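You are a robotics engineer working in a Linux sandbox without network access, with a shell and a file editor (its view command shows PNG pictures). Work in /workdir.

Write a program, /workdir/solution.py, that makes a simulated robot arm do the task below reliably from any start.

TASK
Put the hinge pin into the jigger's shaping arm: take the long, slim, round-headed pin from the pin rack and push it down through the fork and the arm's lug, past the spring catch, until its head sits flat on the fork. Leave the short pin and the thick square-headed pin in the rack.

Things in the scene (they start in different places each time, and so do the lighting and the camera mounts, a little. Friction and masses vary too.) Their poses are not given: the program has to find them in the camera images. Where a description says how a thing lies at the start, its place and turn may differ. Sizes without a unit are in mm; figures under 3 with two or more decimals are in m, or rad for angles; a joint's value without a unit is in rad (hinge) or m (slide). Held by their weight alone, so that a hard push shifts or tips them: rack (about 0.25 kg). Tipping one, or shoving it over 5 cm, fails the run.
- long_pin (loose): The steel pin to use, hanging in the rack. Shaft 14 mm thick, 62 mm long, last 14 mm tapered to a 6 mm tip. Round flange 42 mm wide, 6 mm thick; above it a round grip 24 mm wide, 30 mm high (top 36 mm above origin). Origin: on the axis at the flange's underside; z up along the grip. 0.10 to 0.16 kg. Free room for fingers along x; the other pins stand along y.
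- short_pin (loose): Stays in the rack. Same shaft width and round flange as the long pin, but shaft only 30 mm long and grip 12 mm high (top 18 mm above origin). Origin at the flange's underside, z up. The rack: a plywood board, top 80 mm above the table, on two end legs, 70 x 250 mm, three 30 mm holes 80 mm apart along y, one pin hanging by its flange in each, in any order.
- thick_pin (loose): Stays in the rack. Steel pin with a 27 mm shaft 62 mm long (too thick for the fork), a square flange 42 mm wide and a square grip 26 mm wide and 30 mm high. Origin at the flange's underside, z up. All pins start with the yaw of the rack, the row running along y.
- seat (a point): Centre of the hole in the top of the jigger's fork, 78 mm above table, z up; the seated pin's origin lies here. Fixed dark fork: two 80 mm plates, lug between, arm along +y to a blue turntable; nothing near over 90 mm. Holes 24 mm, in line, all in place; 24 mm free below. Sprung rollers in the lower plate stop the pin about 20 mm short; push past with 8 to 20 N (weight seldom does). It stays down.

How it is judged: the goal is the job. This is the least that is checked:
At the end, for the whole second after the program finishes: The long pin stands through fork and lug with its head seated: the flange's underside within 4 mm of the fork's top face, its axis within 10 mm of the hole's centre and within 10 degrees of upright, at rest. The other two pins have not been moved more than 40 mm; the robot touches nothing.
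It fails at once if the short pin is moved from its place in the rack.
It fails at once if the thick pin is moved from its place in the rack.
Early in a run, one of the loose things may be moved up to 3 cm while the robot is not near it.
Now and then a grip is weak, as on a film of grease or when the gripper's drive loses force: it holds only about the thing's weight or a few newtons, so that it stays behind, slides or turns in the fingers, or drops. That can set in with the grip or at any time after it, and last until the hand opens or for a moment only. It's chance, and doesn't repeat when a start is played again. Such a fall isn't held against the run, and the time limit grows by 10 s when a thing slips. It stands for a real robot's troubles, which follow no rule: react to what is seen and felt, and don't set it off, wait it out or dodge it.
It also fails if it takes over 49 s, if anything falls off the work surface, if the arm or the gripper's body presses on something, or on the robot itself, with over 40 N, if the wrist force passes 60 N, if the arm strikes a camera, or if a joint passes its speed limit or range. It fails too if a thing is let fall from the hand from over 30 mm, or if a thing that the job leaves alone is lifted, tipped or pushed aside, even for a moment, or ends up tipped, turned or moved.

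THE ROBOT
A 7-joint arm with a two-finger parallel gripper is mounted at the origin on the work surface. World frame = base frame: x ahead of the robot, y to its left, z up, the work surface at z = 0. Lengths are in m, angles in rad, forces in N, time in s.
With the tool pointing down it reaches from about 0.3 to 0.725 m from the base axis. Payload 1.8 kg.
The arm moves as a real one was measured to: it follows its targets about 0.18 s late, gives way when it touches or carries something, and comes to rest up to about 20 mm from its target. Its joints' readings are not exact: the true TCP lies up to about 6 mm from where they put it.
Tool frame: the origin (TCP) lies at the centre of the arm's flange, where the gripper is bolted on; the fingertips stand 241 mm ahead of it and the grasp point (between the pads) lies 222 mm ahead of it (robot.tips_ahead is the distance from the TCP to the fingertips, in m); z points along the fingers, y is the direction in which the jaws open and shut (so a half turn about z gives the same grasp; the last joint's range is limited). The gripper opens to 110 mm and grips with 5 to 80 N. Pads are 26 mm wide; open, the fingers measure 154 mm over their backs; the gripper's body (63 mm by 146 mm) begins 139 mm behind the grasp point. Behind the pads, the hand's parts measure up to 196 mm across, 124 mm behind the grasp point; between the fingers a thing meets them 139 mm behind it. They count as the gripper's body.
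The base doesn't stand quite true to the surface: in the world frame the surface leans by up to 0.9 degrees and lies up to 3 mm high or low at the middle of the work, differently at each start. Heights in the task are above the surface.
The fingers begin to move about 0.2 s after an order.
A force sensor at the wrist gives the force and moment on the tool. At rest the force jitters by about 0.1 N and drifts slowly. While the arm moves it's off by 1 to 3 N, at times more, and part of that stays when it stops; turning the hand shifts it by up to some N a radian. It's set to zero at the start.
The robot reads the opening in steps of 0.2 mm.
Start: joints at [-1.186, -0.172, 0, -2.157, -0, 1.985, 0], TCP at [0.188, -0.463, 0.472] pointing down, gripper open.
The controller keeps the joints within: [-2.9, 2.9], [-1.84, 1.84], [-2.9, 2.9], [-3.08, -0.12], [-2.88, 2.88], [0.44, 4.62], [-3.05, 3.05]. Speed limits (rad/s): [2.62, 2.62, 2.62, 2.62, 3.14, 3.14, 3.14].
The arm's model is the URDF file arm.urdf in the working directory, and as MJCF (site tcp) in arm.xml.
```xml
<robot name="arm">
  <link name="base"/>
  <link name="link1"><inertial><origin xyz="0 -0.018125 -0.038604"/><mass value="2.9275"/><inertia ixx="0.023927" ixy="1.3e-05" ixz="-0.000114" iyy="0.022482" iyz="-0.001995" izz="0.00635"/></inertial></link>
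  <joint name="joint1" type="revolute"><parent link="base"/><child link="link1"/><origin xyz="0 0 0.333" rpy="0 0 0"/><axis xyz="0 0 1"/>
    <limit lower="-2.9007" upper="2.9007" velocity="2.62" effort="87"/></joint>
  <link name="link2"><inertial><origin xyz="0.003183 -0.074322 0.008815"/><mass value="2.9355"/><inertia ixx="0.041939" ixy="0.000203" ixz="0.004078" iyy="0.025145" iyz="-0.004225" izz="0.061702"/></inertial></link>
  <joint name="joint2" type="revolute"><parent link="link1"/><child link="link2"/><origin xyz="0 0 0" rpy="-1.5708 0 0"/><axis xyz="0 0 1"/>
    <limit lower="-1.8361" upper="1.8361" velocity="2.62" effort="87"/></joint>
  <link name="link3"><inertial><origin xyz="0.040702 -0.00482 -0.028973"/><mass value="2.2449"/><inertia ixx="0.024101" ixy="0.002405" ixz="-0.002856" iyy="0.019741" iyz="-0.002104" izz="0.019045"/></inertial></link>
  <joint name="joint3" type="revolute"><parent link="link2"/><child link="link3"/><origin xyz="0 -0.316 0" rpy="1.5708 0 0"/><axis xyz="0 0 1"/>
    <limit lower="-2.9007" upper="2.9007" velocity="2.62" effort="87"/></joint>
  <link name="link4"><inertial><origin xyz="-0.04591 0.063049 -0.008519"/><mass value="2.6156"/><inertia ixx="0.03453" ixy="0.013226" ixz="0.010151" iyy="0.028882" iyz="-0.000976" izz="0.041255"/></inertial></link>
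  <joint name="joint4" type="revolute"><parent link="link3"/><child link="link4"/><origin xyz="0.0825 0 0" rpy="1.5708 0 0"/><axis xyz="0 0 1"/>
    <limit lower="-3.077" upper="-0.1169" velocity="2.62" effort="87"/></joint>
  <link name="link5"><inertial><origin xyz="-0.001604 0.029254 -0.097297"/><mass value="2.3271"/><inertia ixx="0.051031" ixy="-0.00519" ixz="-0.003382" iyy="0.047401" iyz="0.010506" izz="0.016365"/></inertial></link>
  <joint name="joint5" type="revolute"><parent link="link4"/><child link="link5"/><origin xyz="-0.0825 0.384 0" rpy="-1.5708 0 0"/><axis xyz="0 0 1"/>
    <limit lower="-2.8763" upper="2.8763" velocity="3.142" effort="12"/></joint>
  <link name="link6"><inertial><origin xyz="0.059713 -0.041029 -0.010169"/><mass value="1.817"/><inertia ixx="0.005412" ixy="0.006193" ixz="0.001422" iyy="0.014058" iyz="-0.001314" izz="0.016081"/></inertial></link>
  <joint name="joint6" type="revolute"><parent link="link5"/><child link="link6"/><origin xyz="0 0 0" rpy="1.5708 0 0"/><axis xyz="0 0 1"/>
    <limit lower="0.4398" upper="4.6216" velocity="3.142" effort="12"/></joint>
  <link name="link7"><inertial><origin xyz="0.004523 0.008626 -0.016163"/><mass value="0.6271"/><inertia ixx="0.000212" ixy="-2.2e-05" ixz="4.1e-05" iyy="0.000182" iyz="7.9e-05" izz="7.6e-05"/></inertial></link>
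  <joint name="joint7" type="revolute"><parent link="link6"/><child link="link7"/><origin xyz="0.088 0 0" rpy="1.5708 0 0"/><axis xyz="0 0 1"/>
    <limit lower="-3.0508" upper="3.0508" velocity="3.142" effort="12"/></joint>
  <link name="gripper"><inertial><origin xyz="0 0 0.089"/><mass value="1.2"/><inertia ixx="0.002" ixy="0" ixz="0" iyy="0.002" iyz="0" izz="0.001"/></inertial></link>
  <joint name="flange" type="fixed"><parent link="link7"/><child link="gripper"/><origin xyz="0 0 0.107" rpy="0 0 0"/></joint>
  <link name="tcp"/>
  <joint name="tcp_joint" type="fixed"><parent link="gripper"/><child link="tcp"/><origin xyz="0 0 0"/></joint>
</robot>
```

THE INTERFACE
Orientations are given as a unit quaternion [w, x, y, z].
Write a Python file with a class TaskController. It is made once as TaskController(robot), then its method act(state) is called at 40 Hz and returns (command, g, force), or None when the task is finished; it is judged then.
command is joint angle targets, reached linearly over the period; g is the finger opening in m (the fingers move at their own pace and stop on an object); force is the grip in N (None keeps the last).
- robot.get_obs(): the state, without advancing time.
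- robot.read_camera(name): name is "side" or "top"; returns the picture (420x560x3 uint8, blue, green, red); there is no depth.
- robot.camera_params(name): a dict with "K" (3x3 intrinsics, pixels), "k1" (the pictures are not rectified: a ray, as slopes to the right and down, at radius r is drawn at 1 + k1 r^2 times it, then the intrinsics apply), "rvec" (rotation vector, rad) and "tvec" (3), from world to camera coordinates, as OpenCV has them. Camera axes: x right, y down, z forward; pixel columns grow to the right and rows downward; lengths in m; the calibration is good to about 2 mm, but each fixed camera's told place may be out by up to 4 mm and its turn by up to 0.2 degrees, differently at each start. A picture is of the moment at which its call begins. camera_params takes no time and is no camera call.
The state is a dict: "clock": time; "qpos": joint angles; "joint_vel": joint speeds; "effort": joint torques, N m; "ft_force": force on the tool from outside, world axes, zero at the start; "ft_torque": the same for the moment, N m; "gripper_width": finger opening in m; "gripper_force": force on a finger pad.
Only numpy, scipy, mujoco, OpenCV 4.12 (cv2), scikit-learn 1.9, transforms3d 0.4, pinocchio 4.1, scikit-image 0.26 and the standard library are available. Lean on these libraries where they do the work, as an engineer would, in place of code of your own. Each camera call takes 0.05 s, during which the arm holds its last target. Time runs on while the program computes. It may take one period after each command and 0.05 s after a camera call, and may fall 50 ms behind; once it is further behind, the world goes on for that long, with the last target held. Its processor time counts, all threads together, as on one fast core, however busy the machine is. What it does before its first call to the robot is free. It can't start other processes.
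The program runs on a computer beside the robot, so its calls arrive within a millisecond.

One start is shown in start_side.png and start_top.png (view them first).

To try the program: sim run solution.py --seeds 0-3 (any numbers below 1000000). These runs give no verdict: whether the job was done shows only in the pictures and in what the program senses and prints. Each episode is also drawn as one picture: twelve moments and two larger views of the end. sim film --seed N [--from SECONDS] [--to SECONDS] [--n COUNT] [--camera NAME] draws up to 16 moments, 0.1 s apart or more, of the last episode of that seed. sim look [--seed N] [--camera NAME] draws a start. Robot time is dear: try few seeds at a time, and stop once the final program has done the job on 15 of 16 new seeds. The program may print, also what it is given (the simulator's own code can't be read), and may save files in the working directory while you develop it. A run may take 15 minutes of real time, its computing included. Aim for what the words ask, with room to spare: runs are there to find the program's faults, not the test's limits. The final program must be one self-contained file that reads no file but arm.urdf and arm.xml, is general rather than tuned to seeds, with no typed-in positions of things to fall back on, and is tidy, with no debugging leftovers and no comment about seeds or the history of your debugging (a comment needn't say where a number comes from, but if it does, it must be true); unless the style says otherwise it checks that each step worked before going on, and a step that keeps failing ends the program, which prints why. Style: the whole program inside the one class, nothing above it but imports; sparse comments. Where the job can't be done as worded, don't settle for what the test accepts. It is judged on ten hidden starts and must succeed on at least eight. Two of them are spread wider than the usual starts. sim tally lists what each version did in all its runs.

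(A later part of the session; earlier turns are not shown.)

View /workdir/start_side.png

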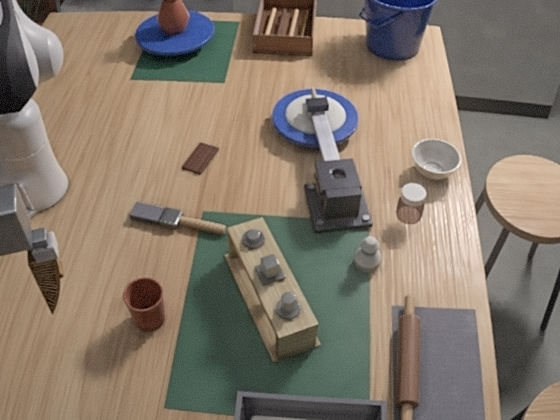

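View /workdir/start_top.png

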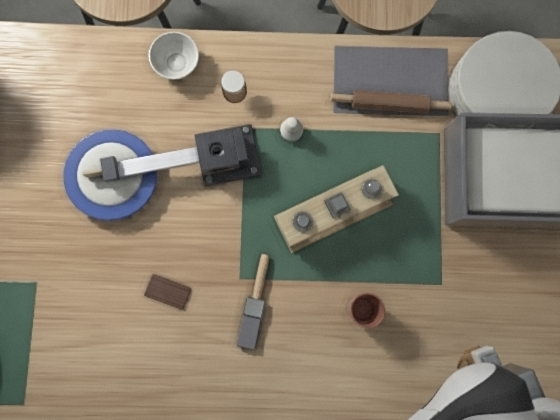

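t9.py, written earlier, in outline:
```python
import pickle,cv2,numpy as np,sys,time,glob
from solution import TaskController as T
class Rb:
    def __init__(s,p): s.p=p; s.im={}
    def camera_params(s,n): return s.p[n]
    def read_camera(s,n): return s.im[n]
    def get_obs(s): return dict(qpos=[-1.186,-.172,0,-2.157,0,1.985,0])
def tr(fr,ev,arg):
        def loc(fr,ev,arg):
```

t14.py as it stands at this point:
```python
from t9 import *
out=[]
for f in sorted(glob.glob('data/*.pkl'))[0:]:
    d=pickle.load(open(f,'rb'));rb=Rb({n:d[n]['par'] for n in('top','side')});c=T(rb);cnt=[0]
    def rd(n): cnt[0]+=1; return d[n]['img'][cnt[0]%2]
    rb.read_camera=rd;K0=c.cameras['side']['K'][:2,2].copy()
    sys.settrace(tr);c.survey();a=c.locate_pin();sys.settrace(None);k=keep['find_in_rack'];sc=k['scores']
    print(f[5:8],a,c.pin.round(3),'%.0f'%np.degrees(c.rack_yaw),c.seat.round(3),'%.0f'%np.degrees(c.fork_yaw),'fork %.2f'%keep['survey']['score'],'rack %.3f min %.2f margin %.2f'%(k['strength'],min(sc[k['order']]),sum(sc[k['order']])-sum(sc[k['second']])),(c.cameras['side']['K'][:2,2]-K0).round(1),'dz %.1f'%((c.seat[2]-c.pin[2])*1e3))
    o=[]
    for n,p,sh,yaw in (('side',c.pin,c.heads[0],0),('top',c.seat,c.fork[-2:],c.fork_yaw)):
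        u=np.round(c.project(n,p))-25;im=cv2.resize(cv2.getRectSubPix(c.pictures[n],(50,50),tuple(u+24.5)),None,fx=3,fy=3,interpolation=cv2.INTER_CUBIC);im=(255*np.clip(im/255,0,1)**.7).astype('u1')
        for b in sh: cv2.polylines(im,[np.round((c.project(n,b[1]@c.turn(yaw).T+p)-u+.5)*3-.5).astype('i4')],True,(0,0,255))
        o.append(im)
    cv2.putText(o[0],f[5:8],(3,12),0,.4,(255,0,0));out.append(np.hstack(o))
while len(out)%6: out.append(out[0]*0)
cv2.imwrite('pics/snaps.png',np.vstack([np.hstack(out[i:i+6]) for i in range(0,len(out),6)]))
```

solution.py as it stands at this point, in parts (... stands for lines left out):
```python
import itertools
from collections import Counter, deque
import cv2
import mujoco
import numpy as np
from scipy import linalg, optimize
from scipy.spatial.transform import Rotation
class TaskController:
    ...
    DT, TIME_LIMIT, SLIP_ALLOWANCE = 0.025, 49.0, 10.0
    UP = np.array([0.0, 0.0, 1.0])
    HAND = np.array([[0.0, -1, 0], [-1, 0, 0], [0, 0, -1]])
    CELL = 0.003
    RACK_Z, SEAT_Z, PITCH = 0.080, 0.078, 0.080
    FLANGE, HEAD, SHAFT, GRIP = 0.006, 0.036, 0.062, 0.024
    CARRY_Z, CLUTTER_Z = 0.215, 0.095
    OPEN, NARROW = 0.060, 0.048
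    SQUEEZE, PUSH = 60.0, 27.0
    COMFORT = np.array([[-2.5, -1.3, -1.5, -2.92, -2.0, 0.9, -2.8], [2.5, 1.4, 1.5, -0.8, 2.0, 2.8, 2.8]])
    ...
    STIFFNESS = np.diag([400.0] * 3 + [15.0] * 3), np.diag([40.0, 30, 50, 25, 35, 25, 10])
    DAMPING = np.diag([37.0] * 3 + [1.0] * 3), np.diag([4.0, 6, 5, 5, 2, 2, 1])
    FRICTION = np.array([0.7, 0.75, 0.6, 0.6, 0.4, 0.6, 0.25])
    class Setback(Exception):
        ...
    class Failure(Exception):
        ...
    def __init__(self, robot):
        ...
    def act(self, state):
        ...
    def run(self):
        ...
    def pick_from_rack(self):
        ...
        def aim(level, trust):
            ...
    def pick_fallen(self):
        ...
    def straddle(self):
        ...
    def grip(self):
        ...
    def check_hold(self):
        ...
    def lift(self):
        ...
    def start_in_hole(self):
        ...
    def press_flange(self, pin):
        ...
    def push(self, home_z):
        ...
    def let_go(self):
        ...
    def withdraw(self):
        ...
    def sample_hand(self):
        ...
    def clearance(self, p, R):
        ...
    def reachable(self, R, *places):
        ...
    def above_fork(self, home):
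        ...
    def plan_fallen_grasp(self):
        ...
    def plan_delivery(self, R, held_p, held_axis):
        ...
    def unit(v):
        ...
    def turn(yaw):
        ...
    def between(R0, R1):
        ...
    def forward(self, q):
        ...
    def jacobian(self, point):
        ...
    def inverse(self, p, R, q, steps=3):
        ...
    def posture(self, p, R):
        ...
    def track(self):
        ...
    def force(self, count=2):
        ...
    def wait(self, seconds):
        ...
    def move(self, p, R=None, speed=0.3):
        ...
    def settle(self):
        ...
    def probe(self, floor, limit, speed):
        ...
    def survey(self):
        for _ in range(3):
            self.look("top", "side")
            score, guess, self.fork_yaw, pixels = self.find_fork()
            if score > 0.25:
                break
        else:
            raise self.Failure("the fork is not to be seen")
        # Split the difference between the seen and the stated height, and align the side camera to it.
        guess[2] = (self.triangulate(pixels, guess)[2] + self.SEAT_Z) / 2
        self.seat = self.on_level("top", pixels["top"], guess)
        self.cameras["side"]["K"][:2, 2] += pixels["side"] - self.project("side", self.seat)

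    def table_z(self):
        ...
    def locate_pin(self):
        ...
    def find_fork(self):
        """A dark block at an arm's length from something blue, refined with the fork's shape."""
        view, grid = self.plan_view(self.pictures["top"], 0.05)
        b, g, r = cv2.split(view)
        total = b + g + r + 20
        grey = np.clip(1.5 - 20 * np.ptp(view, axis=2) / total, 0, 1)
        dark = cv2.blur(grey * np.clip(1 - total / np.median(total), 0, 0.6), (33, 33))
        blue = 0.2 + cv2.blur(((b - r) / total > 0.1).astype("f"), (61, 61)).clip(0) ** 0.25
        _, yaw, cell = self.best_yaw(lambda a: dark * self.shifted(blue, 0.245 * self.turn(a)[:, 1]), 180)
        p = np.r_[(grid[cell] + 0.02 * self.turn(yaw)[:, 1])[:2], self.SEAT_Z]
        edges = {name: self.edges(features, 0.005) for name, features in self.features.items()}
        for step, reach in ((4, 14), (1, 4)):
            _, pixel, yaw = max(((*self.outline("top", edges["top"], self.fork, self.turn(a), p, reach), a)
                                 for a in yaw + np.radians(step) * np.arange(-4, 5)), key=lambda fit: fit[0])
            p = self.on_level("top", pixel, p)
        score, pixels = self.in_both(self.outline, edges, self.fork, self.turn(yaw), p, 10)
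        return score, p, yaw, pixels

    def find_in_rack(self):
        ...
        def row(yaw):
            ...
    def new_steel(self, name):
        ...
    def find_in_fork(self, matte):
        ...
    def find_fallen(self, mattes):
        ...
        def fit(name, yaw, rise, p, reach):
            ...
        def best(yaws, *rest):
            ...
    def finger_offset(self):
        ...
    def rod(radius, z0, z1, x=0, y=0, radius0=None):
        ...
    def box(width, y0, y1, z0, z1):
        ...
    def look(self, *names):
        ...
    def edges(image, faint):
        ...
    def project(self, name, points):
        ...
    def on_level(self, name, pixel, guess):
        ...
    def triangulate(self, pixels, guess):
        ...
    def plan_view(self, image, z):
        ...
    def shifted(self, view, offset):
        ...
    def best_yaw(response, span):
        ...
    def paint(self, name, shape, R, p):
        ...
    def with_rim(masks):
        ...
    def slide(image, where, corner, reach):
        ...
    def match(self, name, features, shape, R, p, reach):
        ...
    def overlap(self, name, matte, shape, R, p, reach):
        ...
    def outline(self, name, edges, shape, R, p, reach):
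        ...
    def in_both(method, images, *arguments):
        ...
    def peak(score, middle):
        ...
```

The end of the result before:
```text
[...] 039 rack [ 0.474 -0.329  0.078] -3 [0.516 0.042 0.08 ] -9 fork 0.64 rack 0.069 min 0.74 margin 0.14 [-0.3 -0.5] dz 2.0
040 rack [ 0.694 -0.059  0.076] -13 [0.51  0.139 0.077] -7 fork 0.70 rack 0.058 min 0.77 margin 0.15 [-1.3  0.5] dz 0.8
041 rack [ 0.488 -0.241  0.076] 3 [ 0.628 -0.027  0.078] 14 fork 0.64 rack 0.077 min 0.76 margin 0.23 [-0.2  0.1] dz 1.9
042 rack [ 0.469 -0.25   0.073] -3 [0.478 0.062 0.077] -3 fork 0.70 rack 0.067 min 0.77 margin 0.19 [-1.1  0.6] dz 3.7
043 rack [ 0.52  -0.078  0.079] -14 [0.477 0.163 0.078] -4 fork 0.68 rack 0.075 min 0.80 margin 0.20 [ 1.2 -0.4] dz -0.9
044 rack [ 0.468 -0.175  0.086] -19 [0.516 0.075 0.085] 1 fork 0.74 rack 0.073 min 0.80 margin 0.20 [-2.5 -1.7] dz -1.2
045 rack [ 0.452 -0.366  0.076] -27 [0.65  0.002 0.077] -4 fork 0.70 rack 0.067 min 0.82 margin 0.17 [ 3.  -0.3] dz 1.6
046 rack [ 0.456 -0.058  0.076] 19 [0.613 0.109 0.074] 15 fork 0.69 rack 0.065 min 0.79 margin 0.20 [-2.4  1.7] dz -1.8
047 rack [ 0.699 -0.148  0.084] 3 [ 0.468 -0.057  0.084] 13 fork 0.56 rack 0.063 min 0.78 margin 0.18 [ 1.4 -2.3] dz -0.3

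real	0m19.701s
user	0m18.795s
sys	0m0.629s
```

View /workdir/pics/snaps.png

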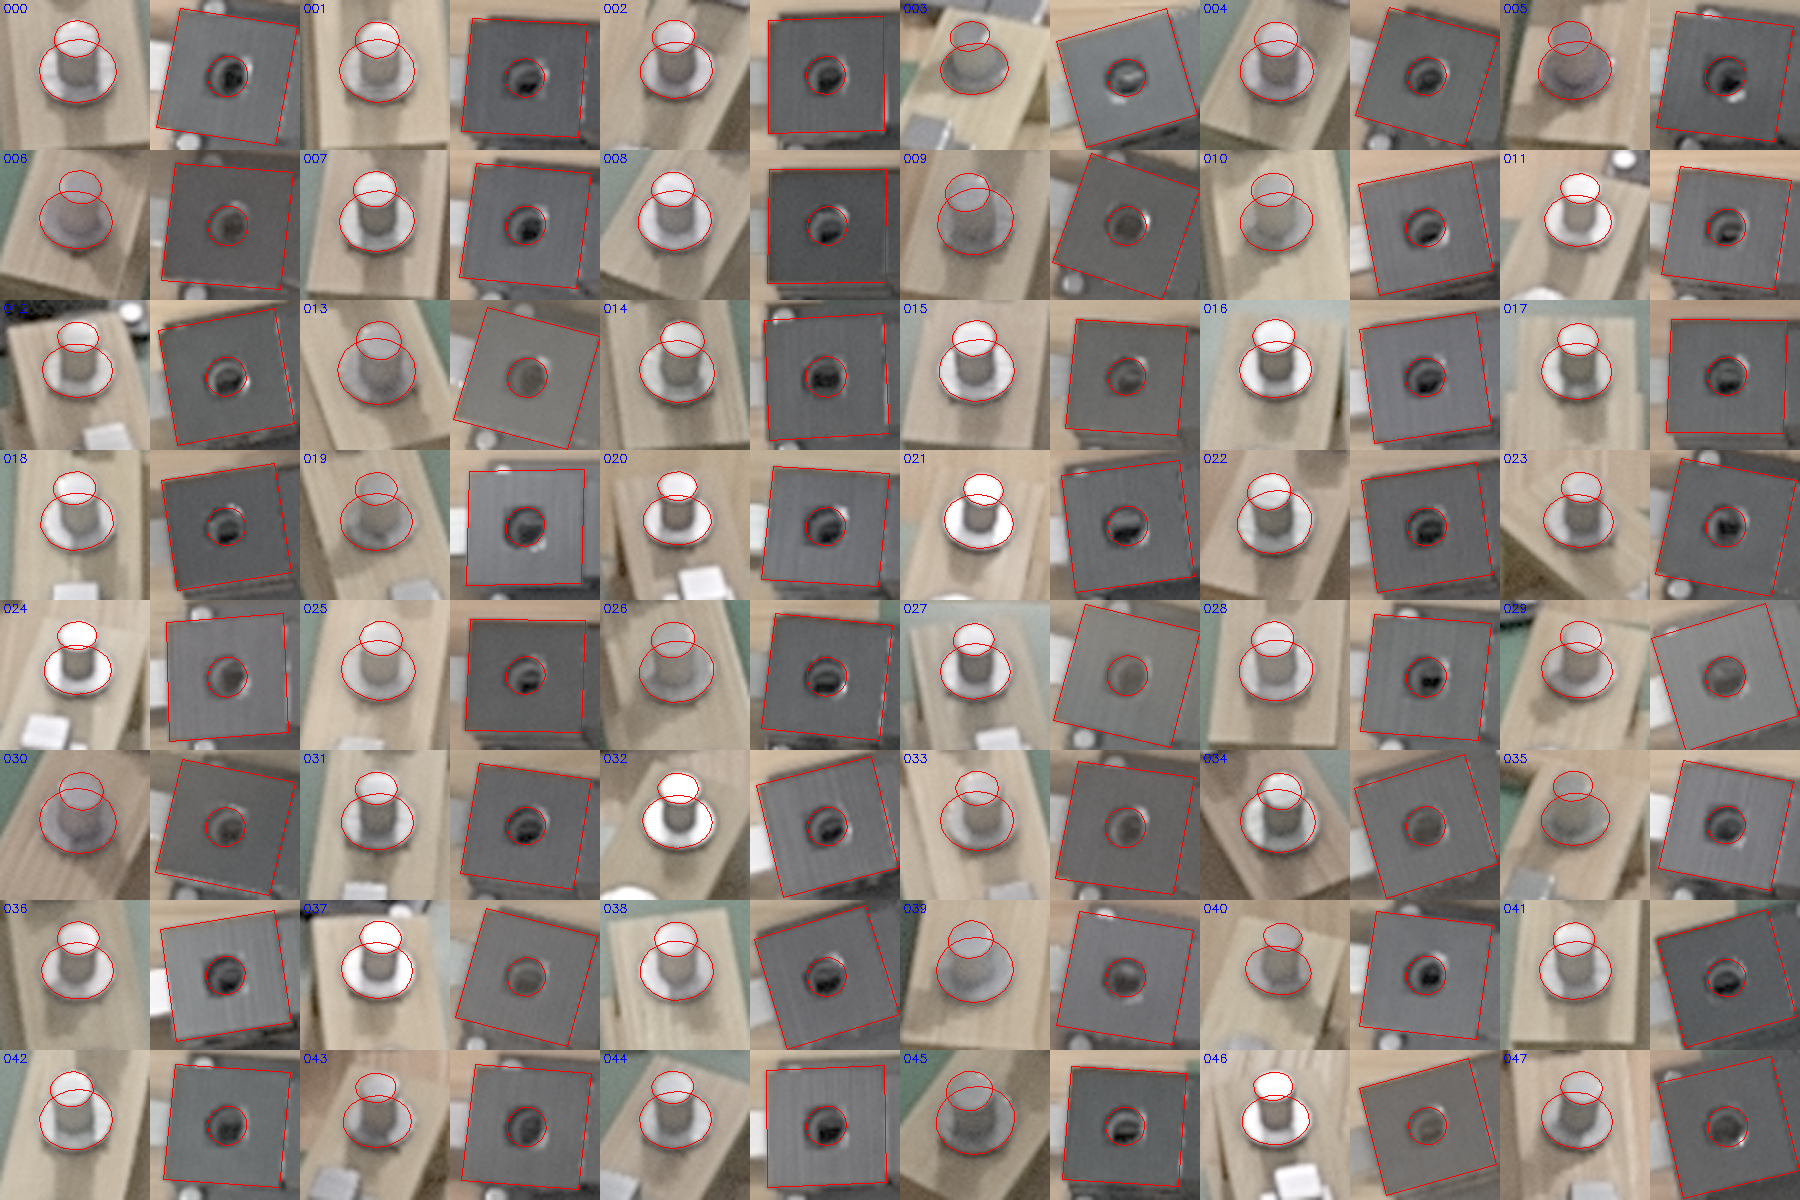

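```bash
cd /workdir; cat > t16.py <<'E'
from t9 import *
E=[];W=[];M=[]
for f in sorted(glob.glob('data/*.pkl')):
    d=pickle.load(open(f,'rb'));rb=Rb({n:d[n]['par'] for n in('top','side')});c=T(rb);rb.im={n:d[n]['img'][0] for n in ('top','side')}
    first=[];o=c.outline
    def spy(n,e,sh,R,p,r): first.append((p.copy(),np.arctan2(R[1,0],R[0,0]))); return o(n,e,sh,R,p,r)
    c.outline=spy;c.survey();E.append(np.r_[(first[4][0]-c.seat)[:2]*1e3,np.degrees(first[4][1]-c.fork_yaw)])
    ed={n:c.edges(x,.005) for n,x in c.features.items()}
    W.append(max(c.in_both(o,ed,c.fork,c.turn(c.fork_yaw+a),c.seat+dp,10)[0] for a,dp in ((.3,[0,0,0]),(0,[.035,0,0]),(0,[0,-.04,0]))))
    seat=c.seat;r=[]
    for cutat in (.24,.19):
        u=int(c.project('top',seat+[0,cutat,-.04])[0]);im=d['top']['img'][0].copy();im[:,:max(u,0)]=im.mean((0,1));rb.im['top']=im;c2=T(rb)
        try: c2.survey();r.append(np.linalg.norm(c2.seat-seat)*1e3)
        except c.Failure: r.append(-1)
    M.append(r)
E=np.array(E);print('coarse',E.min(0),E.max(0));print('wrong',np.sort(W)[-5:]);print(np.array(M).T.round(1))
E
OMP_NUM_THREADS=1 python3 t16.py
```

```text
coarse [-20.0337 -19.0908  -4.    ] [ 1.0579 12.012  18.    ]
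wrong [0.4045 0.4248 0.4367 0.4436 0.4444]
[[ 0.   0.   0.   0.   0.   0.   0.   0.   0.   0.   0.   0.   0.   0.   0.   0.   0.   0.   0.   0.   0.   0.   0.   0.   0.   0.   0.   0.   0.   0.   0.   5.4  0.   0.   0.   0.   0.   0.   0.
   0.   0.   0.   0.   0.   0.   0.   0.   0. ]
 [ 0.   0.   0.   0.   0.   0.   0.   0.   0.   0.   0.   0.   0.   0.   0.   0.   0.   0.   0.   0.   0.   0.   0.   0.   0.   0.   0.   0.   0.   0.   0.  -1.   0.   0.   0.   0.   0.   0.   0.
   0.   0.   0.   0.   0.   0.   0.   0.   0. ]]
```

```bash
cd /workdir; python3 - <<'E'
s=open('solution.py').read()
def rep(a,b):
    global s
    assert a in s,a
    s=s.replace(a,b)
rep("for step, reach in ((4, 14), (1, 4)):","for step, count, reach in ((5, 6, 19), (1, 4, 5)):")
rep("np.radians(step) * np.arange(-4, 5)), key=lambda fit: fit[0])","np.radians(step) * np.arange(-count, count + 1)), key=lambda f: f[0])")
rep("if score > 0.25:\n                break","if score > 0.45:\n                break")
open('solution.py','w').write(s)
E
sed -i 's/first\[4\]/first[6]/g' t16.py; OMP_NUM_THREADS=1 python3 t16.py; awk 'length>120' solution.py; sed -n 1,480p solution.py
```

```text
coarse [-20.0422 -19.0694  -4.    ] [ 1.0579 12.012  18.    ]
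wrong [0.4048 0.4245 0.437  0.4436 0.4444]
[[0.  0.  0.  0.  0.  0.  0.  0.  0.  0.  0.  0.  0.  0.  0.  0.  0.  0.  0.  0.  0.  0.  0.  0.  0.  0.4 0.  0.  0.  0.  0.  0.  0.  0.  0.  0.  0.  0.  0.  0.  0.  0.  0.  0.  0.  0.  0.  0. ]
 [0.  0.4 0.  0.  0.  0.  0.  0.  0.  0.  0.  0.  0.  0.  0.  0.  0.  0.  0.  0.  0.  0.  0.  0.  0.  0.4 0.  0.  0.  0.  0.  0.  0.  0.  0.  0.  0.  0.  0.  0.  0.  0.  0.  0.  0.  0.  0.  0. ]]
import itertools
from collections import Counter, deque

import cv2
import mujoco
import numpy as np
from scipy import linalg, optimize
from scipy.spatial.transform import Rotation


class TaskController:
    """Finds the long pin (in the rack, in the fork, or fallen) and takes it on until it is seated.

    The job is a generator that yields once per control period. A hand pose is that of the point
    between the fingertips, with z up the fingers and x along the jaws' travel. `bias` takes a
    place as the cameras give it to the same place as the joints give it.
    """

    DT, TIME_LIMIT, SLIP_ALLOWANCE = 0.025, 49.0, 10.0
    UP = np.array([0.0, 0.0, 1.0])
    HAND = np.array([[0.0, -1, 0], [-1, 0, 0], [0, 0, -1]])
    CELL = 0.003
    RACK_Z, SEAT_Z, PITCH = 0.080, 0.078, 0.080
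    FLANGE, HEAD, SHAFT, GRIP = 0.006, 0.036, 0.062, 0.024
    CARRY_Z, CLUTTER_Z = 0.215, 0.095
    OPEN, NARROW = 0.060, 0.048
    SQUEEZE, PUSH = 60.0, 27.0
    COMFORT = np.array([[-2.5, -1.3, -1.5, -2.92, -2.0, 0.9, -2.8], [2.5, 1.4, 1.5, -0.8, 2.0, 2.8, 2.8]])

    # The arm as springs and dampers, in task space and in joint space, with dry friction.
    STIFFNESS = np.diag([400.0] * 3 + [15.0] * 3), np.diag([40.0, 30, 50, 25, 35, 25, 10])
    DAMPING = np.diag([37.0] * 3 + [1.0] * 3), np.diag([4.0, 6, 5, 5, 2, 2, 1])
    FRICTION = np.array([0.7, 0.75, 0.6, 0.6, 0.4, 0.6, 0.25])

    class Setback(Exception):
        """A step went wrong; withdraw and look again."""

    class Failure(Exception):
        """The job can't go on."""

    def __init__(self, robot):
        self.robot = robot
        cv2.setNumThreads(1)
        self.model = mujoco.MjModel.from_xml_path("arm.xml")
        self.data = mujoco.MjData(self.model)
        rod, box = self.rod, self.box
        self.heads = [[rod(21, 0, 6), rod(12, 6, 36)],
                      [rod(21, 0, 6), rod(12, 6, 18)],
                      [box(42, -21, 21, 0, 6), box(26, -13, 13, 6, 36)]]
        self.whole_pin = [rod(7, -62, -48, radius0=3), rod(7, -48, 0), *self.heads[0]]
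        self.fork = [box(115, -83, 44, -78, -68),
                     *[rod(7, -68, -64, x, y) for x in (-47, 47) for y in (-67, 33)],
                     box(32, 40, 90, -22, -12), box(68, -59, -40, -68, -4),
                     box(80, -40, 40, -4, 0), rod(13.5, 0, 0)]
        self.hand_points = self.sample_hand()
        self.cameras, self.pictures, self.features = {}, {}, {}
        for name in ("top", "side"):
            c = robot.camera_params(name)
            R, t = Rotation.from_rotvec(c["rvec"]).as_matrix(), np.ravel(c["tvec"])
            self.cameras[name] = dict(K=np.array(c["K"]), k1=c["k1"], R=R, t=t, eye=-R.T @ t)
        self.command = self.guide = np.array(robot.get_obs()["qpos"])
        self.p, self.R = self.park = self.forward(self.guide)
        self.plan = deque([self.guide] * 5, 5)
        self.forces = deque(maxlen=8)
        self.trim, self.pressing, self.jaws = np.zeros(6), False, self.OPEN
        self.bias, self.order, self.deadline = np.zeros(3), None, self.TIME_LIMIT
        self.job = self.run()

    def act(self, state):
        self.state = state
        self.at_p, self.at_R = self.forward(state["qpos"])
        self.forces.append(np.array(state["ft_force"]))
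        try:
            next(self.job)
        except StopIteration:
            return None
        except self.Failure as reason:
            print("Stopped:", reason)
            return None
        return self.track(), self.jaws, self.SQUEEZE

    # ---- the job ----

    def run(self):
        self.survey()
        tries, pushed_home, trouble = Counter(), False, None
        while True:
            place = self.locate_pin()
            if place == "fork" and pushed_home:
                print("The pin is seated.")
                return
            tries[place] += 1
            if tries[place] > (2 if place == "fork" else 3):
                raise self.Failure(f"too many tries; last trouble: {trouble}")
            if self.state["clock"] > self.deadline - 12.5:
                raise self.Failure(f"no time for another try; last trouble: {trouble}")
            pushed_home, trouble = False, "the pin was not seen in the fork"
            try:
                if place == "rack":
                    yield from self.pick_from_rack()
                    home_z = yield from self.start_in_hole()
                    yield from self.push(home_z)
                    self.check_hold()
                elif place == "fallen":
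                    yield from self.pick_fallen()
                    home_z = yield from self.start_in_hole()
                    # A leaning hand would leave the head askew: let go, and finish upright.
                    yield from self.probe(home_z + 0.012, 7.0, 0.035)
                    yield from self.let_go()
                    yield from self.press_flange(self.seat)
                elif place == "fork":
                    yield from self.press_flange(self.pin)
                else:
                    raise self.Setback("the long pin is not to be seen")
                pushed_home = True
            except self.Setback as reason:
                trouble = reason
                print("Setback:", reason)
            yield from self.withdraw()

    def pick_from_rack(self):
        R = self.turn(self.rack_yaw)
        yield from self.move(self.pin + 0.11 * self.UP, R)
        yield from self.move(self.pin + 0.07 * self.UP, speed=0.15)
        yield from self.settle()
        self.look("side")
        score, mark = self.match("side", self.features["side"], self.heads[0], R, self.pin, 8)
        if score < 0.4 or np.linalg.norm(mark - self.pin_mark) > 2:
            raise self.Setback("the pin is no longer where it was seen")
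        fingers_seen, offset = self.finger_offset()

        def aim(level, trust):
            # The side camera is sure across its line of sight; along it, only once the height is known.
            seen = self.on_level("side", mark, level) - offset
            ray = self.unit((seen - self.cameras["side"]["eye"]) * [1, 1, 0])
            return seen + (1 - trust * fingers_seen) * ray * ((self.pin - seen) @ ray)

        pin = aim(self.pin, 0.5)
        yield from self.move(pin + 0.023 * self.UP, speed=0.08)
        yield from self.straddle()
        if not (yield from self.probe(pin[2] - 0.014, 2.5, 0.02)) or self.reached[2] > pin[2] + 0.024:
            raise self.Setback("the fingertips did not find the flange")
        pin = aim(self.reached - self.FLANGE * self.UP, 0.7)
        yield from self.move(self.p + 0.0015 * self.UP)
        if np.linalg.norm((pin - self.p)[:2]) > 0.002:
            yield from self.move(np.r_[pin[:2], self.p[2]], speed=0.05)
        yield from self.grip()
        self.bias = np.r_[self.at_p[:2], pin[2]] - self.pin
        self.held_p, self.held_axis = (pin[2] - self.at_p[2]) * self.UP, self.UP
        yield from self.lift()

    def pick_fallen(self):
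        p, R = self.plan_fallen_grasp()
        self.jaws = self.NARROW
        yield from self.move(np.r_[p[:2], self.CARRY_Z], R)
        yield from self.move(np.r_[p[:2], max(p[2] + 0.04, 0.11)], speed=0.15)
        yield from self.settle()
        self.tare = self.force(8)
        yield from self.probe(p[2] + 0.025, 5.0, 0.06)
        yield from self.probe(p[2] + 0.002, 3.5, 0.025)
        if self.reached[2] > p[2] + 0.008:
            raise self.Setback("something is in the way of the fallen pin")
        yield from self.move(np.r_[p[:2], self.reached[2] - 0.001])
        yield from self.straddle()
        yield from self.grip()
        self.held_p = (self.pin + self.bias - self.at_p) @ self.at_R * [0, 1, 1]
        self.held_axis = self.unit(self.axis @ self.at_R * [0, 1, 1])
        yield from self.lift()

    def straddle(self):
        """Close gently until the pin's grip stands loosely between the fingers."""
        while self.jaws > self.GRIP + 0.005:
            self.jaws -= 0.07 * self.DT
            yield
        yield from self.wait(0.25)
        self.tare = self.force(8)

    def grip(self):
        for _ in range(3):
            self.jaws = 0.0
            yield from self.wait(0.45)
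            width = self.state["gripper_width"]
            if not 0.012 < width < self.GRIP + 0.001:
                raise self.Setback(f"the fingers closed to {1000 * width:.0f} mm, not on the pin's grip")
            if self.state["gripper_force"] > 0.7 * self.SQUEEZE:
                return
            self.jaws = self.GRIP + 0.005
            yield from self.wait(0.45)
        raise self.Setback("the grip stays weak")

    def check_hold(self):
        if self.state["gripper_width"] < 0.009:
            self.deadline = self.TIME_LIMIT + self.SLIP_ALLOWANCE
            raise self.Setback("the pin slipped out of the fingers")

    def lift(self):
        yield from self.move(np.r_[self.p[:2], self.CARRY_Z], speed=0.15)
        self.check_hold()

    def start_in_hole(self):
        """Carry the pin to the fork and feel its tip into the hole; return the hand's seated height."""
        delivery = self.plan_delivery(self.R, self.held_p, self.held_axis)
        if delivery is None:
            raise self.Failure("the arm can't stand the pin over the fork")
        home, R = delivery
        yield from self.move(self.above_fork(home), R)
        self.check_hold()
        yield from self.move(home + (self.SHAFT + 0.025) * self.UP, speed=0.15)
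        yield from self.settle()
        self.tare = self.force(8)
        across, along = R[:, 0], np.cross(self.UP, R[:, 0])
        for a, b in ((0, 0), (0, 14), (0, -14), (12, 7), (-12, -7), (-12, 7), (12, -7), (0, 27), (0, -27)):
            self.check_hold()
            if a or b:
                yield from self.move(self.p + 0.008 * self.UP)
                yield from self.move(np.r_[(home + (a * across + b * along) / 1000)[:2], self.p[2]], speed=0.08)
            yield from self.probe(home[2] + self.SHAFT - 0.016, 5.0, 0.03)
            if self.reached[2] < home[2] + self.SHAFT - 0.010:
                break
        else:
            self.check_hold()
            raise self.Failure("the pin's tip does not find the hole")
        self.check_hold()
        return home[2]

    def press_flange(self, pin):
        """Press a pin that already stands in the fork home by its flange."""
        flange = self.seat + self.bias + self.FLANGE * self.UP
        above = np.r_[(pin + self.bias)[:2], flange[2]]
        yield from self.move(above + 0.11 * self.UP, self.turn(0))
        yield from self.move(above + 0.07 * self.UP, speed=0.15)
        yield from self.settle()
        yield from self.move(above + 0.026 * self.UP, speed=0.08)
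        yield from self.straddle()
        yield from self.push(flange[2])

    def push(self, home_z):
        stopped = yield from self.probe(home_z - 0.015, self.PUSH, 0.035)
        short = self.reached[2] - home_z
        yield from self.wait(0.25)
        if not stopped or short > 0.005:
            raise self.Setback(f"the push ended {1000 * short:+.0f} mm from the seat's height")
        if self.state["gripper_width"] > self.GRIP + 0.01:
            raise self.Setback("the fingertips slid off the flange")

    def let_go(self):
        self.jaws = max(self.jaws, self.NARROW)
        yield from self.wait(0.4)
        yield from self.move(np.r_[self.p[:2], max(self.p[2], self.CARRY_Z - 0.02)], speed=0.2)
        self.jaws = self.OPEN

    def withdraw(self):
        yield from self.let_go()
        yield from self.move(*self.park, speed=0.4)
        yield from self.wait(0.15)
        self.look("top", "side")

    # ---- planning ----

    def sample_hand(self):
        """Points that fill the hand, the room between its jaws included."""
        fingers = [(x * (500 * self.NARROW + min(3 + 0.5 * z, 40)), y, z)
                   for x in np.linspace(-1, 1, 7) for y in (-13, 0, 13) for z in range(0, 143, 10)]
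        body = itertools.product(np.linspace(-90, 90, 10), (-32, 0, 32), np.linspace(143, 241, 6))
        wrist = itertools.product((-55, 0, 55), (-110, -55, 0, 55), (260, 300, 340))
        return np.array([*fingers, *body, *wrist]) / 1000

    def clearance(self, p, R):
        """The hand's least distance from table, rack and jigger, and its body's from the clutter."""
        points = self.hand_points @ R.T + p - self.bias
        heights = points[:, 2] - self.table_z()
        gaps = [heights.min() + 0.005, heights[self.hand_points[:, 2] > 0.142].min() - self.CLUTTER_Z]
        for origin, yaw, centre, half in (
                (self.rack, self.rack_yaw, (0, 0, -40), (40, 127, 40)),
                (self.rack, self.rack_yaw, (0, 0, 0), (21, 101, 36)),
                (self.seat, self.fork_yaw, (0, -10, -39), (40, 50, 39)),
                (self.seat, self.fork_yaw, (0, -20, -78), (58, 64, 10)),
                (self.seat, self.fork_yaw, (0, 150, -39), (16, 110, 27)),
                (self.seat, self.fork_yaw, (0, 245, -78), (80, 85, 45))):
            local = 1000 * (points - origin) @ self.turn(yaw) - centre
            gaps.append((np.abs(local) - half).max(1).min() / 1000)
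        return min(gaps)

    def reachable(self, R, *places):
        return all(self.posture(p, R) is not None for p in places)

    def above_fork(self, home):
        return np.r_[home[:2], max(self.CARRY_Z, home[2] + 0.125)]

    def plan_fallen_grasp(self):
        """Lean the hand over the pin's head, so that less leaning is left for the fork; roll it
        about the pin if that keeps it off a neighbour."""
        across = self.unit(np.cross(self.axis, self.UP))
        lying = np.c_[across, np.cross(self.axis, across), self.axis]
        options = []
        for lean, roll, flip in itertools.product((35, 25, 15, 0), (0, 15, -15, 30, -30), (0, 180)):
            skew = np.arccos(self.axis[2]) - np.radians(lean)
            frame = lying @ self.turn(np.radians(roll))
            R = frame @ Rotation.from_euler("x", skew).as_matrix() @ self.turn(np.radians(flip))
            reach = frame @ [0, 0.007, 0.012 + 0.013 * np.sin(skew)]
            p = self.pin + self.bias + reach
            if skew < np.radians(78) and self.reachable(R, p, np.r_[p[:2], self.CARRY_Z]):
                options.append((min(self.clearance(p, R), 0.005), -abs(roll), lean, p, R, -reach @ R))
        for gap, _, _, p, R, held_p in sorted(options, key=lambda o: o[:3], reverse=True):
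            if gap > -0.002 and self.plan_delivery(R, held_p, self.axis @ R):
                return p, R
        raise self.Failure("the fallen pin lies where the hand can't take it")

    def plan_delivery(self, R, held_p, held_axis):
        """The hand pose that seats the held pin, turned as little as will do from orientation R."""
        yaw = np.arctan2(R[1, 0], R[0, 0])
        upright = Rotation.from_euler("x", np.arctan2(held_axis[1], held_axis[2])).as_matrix()
        for spin in sorted(np.radians(np.arange(-180, 180, 15)), key=abs):
            R = self.turn(yaw + spin) @ upright
            p = self.seat + self.bias - R @ held_p
            if self.clearance(p, R) > 0.003 and self.reachable(R, p, self.above_fork(p)):
                return p, R
        return None

    # ---- motion ----

    @staticmethod
    def unit(v):
        return v / np.linalg.norm(v)

    @staticmethod
    def turn(yaw):
        return Rotation.from_euler("z", yaw).as_matrix()

    @staticmethod
    def between(R0, R1):
        return cv2.Rodrigues(R1 @ R0.T)[0].ravel()

    def forward(self, q):
        self.data.qpos[:] = q
        mujoco.mj_kinematics(self.model, self.data)
        R = self.data.site("tcp").xmat.reshape(3, 3)
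        return self.data.site("tcp").xpos + self.robot.tips_ahead * R[:, 2], R @ self.HAND

    def jacobian(self, point):
        J = np.zeros((6, 7))
        mujoco.mj_comPos(self.model, self.data)
        mujoco.mj_jac(self.model, self.data, J[:3], J[3:], point, self.model.body("gripper").id)
        return J

    def inverse(self, p, R, q, steps=3):
        low, high = self.model.jnt_range.T
        for _ in range(steps):
            at_p, at_R = self.forward(q)
            J = self.jacobian(at_p)
            step = J.T @ np.linalg.solve(J @ J.T + 1e-4 * np.eye(6), np.r_[p - at_p, self.between(at_R, R)])
            q = np.clip(q + step / max(1.0, np.abs(step).max() / 0.3), low + 0.05, high - 0.05)
        return q

    def posture(self, p, R):
        """Comfortable joint angles for a hand pose, or None."""
        bearing = np.arctan2(p[1], p[0])
        wrist = bearing + np.pi / 2 - np.arctan2(R[1, 0] - R[0, 1], R[0, 0] + R[1, 1])
        q = self.inverse(p, R, np.array([bearing, 0.1, 0, -2, 0, 2.1, (wrist + np.pi) % (2 * np.pi) - np.pi]), 14)
        at_p, at_R = self.forward(q)
        exact = np.linalg.norm(np.r_[p - at_p, self.between(at_R, R)]) < 1e-3
        clear_of_base = np.linalg.norm(self.data.site("tcp").xpos[:2]) > 0.28
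        return q if exact and clear_of_base and np.all((self.COMFORT[0] < q) & (q < self.COMFORT[1])) else None

    def track(self):
        """Joint targets for the wanted pose: feed-forward through the arm's springs, and PI feedback."""
        plan = self.plan
        self.guide = self.inverse(self.p, self.R, self.guide)
        plan.append(self.guide)
        due_p, due_R = self.forward(plan[0])
        speed = (plan[-1] - plan[-2]) / self.DT
        acceleration = np.clip((plan[-1] - 2 * plan[-2] + plan[-3]) / self.DT ** 2, -6, 6)
        tips = self.jacobian(self.forward(self.guide)[0])
        J = self.jacobian(self.data.site("tcp").xpos)
        K, D = (J.T @ task @ J + joint for task, joint in (self.STIFFNESS, self.DAMPING))
        torque = np.zeros(7)
        mujoco.mj_crb(self.model, self.data)
        mujoco.mj_mulM(self.model, self.data, torque, acceleration)
        torque += D @ speed + self.FRICTION * np.tanh(speed / 0.01)

        error = np.r_[due_p - self.at_p, self.between(self.at_R, due_R)]
        lead = np.zeros(6)
        if self.pressing:
            # Wound up against an obstacle, the springs are to push straight down.
            give = tips @ np.linalg.solve(K, tips[2])
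            lead = min(error[2], 0) * give / give[2]
            lead[2] = error[2] = 0
        limit = np.repeat([0.03, 0.1], 3)
        self.trim = np.clip(self.trim + 2.0 * self.DT * error, -limit, limit)
        lead += self.trim + np.clip(0.4 * error, -limit, limit)
        q = self.inverse(self.p + lead[:3], cv2.Rodrigues(lead[3:])[0] @ self.R, self.guide)
        step = np.clip(q + np.linalg.solve(K, torque) - self.command, -0.045, 0.045)
        low, high = self.model.jnt_range.T
        self.command = np.clip(self.command + step, low + 0.03, high - 0.03)
        return self.command

    def force(self, count=2):
        return np.mean(list(self.forces)[-count:], axis=0)

    def wait(self, seconds):
        for _ in range(round(seconds / self.DT)):
            yield

    def move(self, p, R=None, speed=0.3):
        """Take the fingertips along a line or, given an orientation, the joints, keeping the line's height."""
        p0, q0 = self.p, self.guide
        q1 = self.inverse(p, self.R, q0, 6) if R is None else self.posture(p, R)
        if q1 is None:
            raise self.Failure(f"the arm can't reach {np.round(p, 3)}")
        seconds = 0.35 + max(np.linalg.norm(p - p0) / speed, np.abs(q1 - q0).max() / 0.8)
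        for u in np.linspace(0, 1, int(seconds / self.DT) + 1)[1:]:
            s = u ** 3 * (10 - 15 * u + 6 * u * u)
            self.p = p0 + s * (p - p0)
            if R is not None:
                self.guide = q0 + s * (q1 - q0)
                swung, self.R = self.forward(self.guide)
                self.p[:2] = swung[:2]
            yield

    def settle(self):
        calm = 0
        for _ in range(32):
            calm = calm + 1 if np.abs(self.p - self.at_p).max() < 0.002 else 0
            if calm >= 6:
                return
            yield

    def probe(self, floor, limit, speed):
        """Lower the hand, giving way sideways, until it meets `limit` newtons (True) or gets to `floor`."""
        self.pressing, hit = True, False
        while not hit and self.at_p[2] > floor and self.at_p[2] - self.p[2] < 0.1:
            f = self.force() - self.tare
            hit = f[2] > limit or np.linalg.norm(f[:2]) > limit + 10
            sideways = 0.0015 * (f[:2] - np.clip(f[:2], -1.5, 1.5))
            self.p = self.p + np.r_[sideways, -speed] * self.DT
            yield
        self.pressing, self.reached = False, self.at_p
        if hit or self.at_p[2] - self.p[2] > 0.012:
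            self.p = np.r_[self.p[:2], self.at_p[2]]
            self.guide = self.inverse(self.p, self.R, self.guide)
            self.plan.extend([self.guide] * 5)
        return hit

    # ---- finding things ----

    def survey(self):
        for _ in range(3):
            self.look("top", "side")
            score, guess, self.fork_yaw, pixels = self.find_fork()
            if score > 0.45:
                break
        else:
            raise self.Failure("the fork is not to be seen")
        # Split the difference between the seen and the stated height, and align the side camera to it.
        guess[2] = (self.triangulate(pixels, guess)[2] + self.SEAT_Z) / 2
        self.seat = self.on_level("top", pixels["top"], guess)
        self.cameras["side"]["K"][:2, 2] += pixels["side"] - self.project("side", self.seat)

    def table_z(self):
        return (self.seat[2] - self.SEAT_Z + self.rack[2] - self.RACK_Z) / 2

    def locate_pin(self):
        if self.find_in_rack():
            return "rack"
        if self.order is None:
            return None
        mattes = {name: self.new_steel(name) for name in self.cameras}
        if self.find_in_fork(mattes["top"]):
            return "fork"
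        return "fallen" if self.find_fallen(mattes) else None

    def find_fork(self):
        """A dark block at an arm's length from something blue, refined with the fork's shape."""
        view, grid = self.plan_view(self.pictures["top"], 0.05)
        b, g, r = cv2.split(view)
        total = b + g + r + 20
        grey = np.clip(1.5 - 20 * np.ptp(view, axis=2) / total, 0, 1)
        dark = cv2.blur(grey * np.clip(1 - total / np.median(total), 0, 0.6), (33, 33))
        blue = 0.2 + cv2.blur(((b - r) / total > 0.1).astype("f"), (61, 61)).clip(0) ** 0.25
        _, yaw, cell = self.best_yaw(lambda a: dark * self.shifted(blue, 0.245 * self.turn(a)[:, 1]), 180)
```

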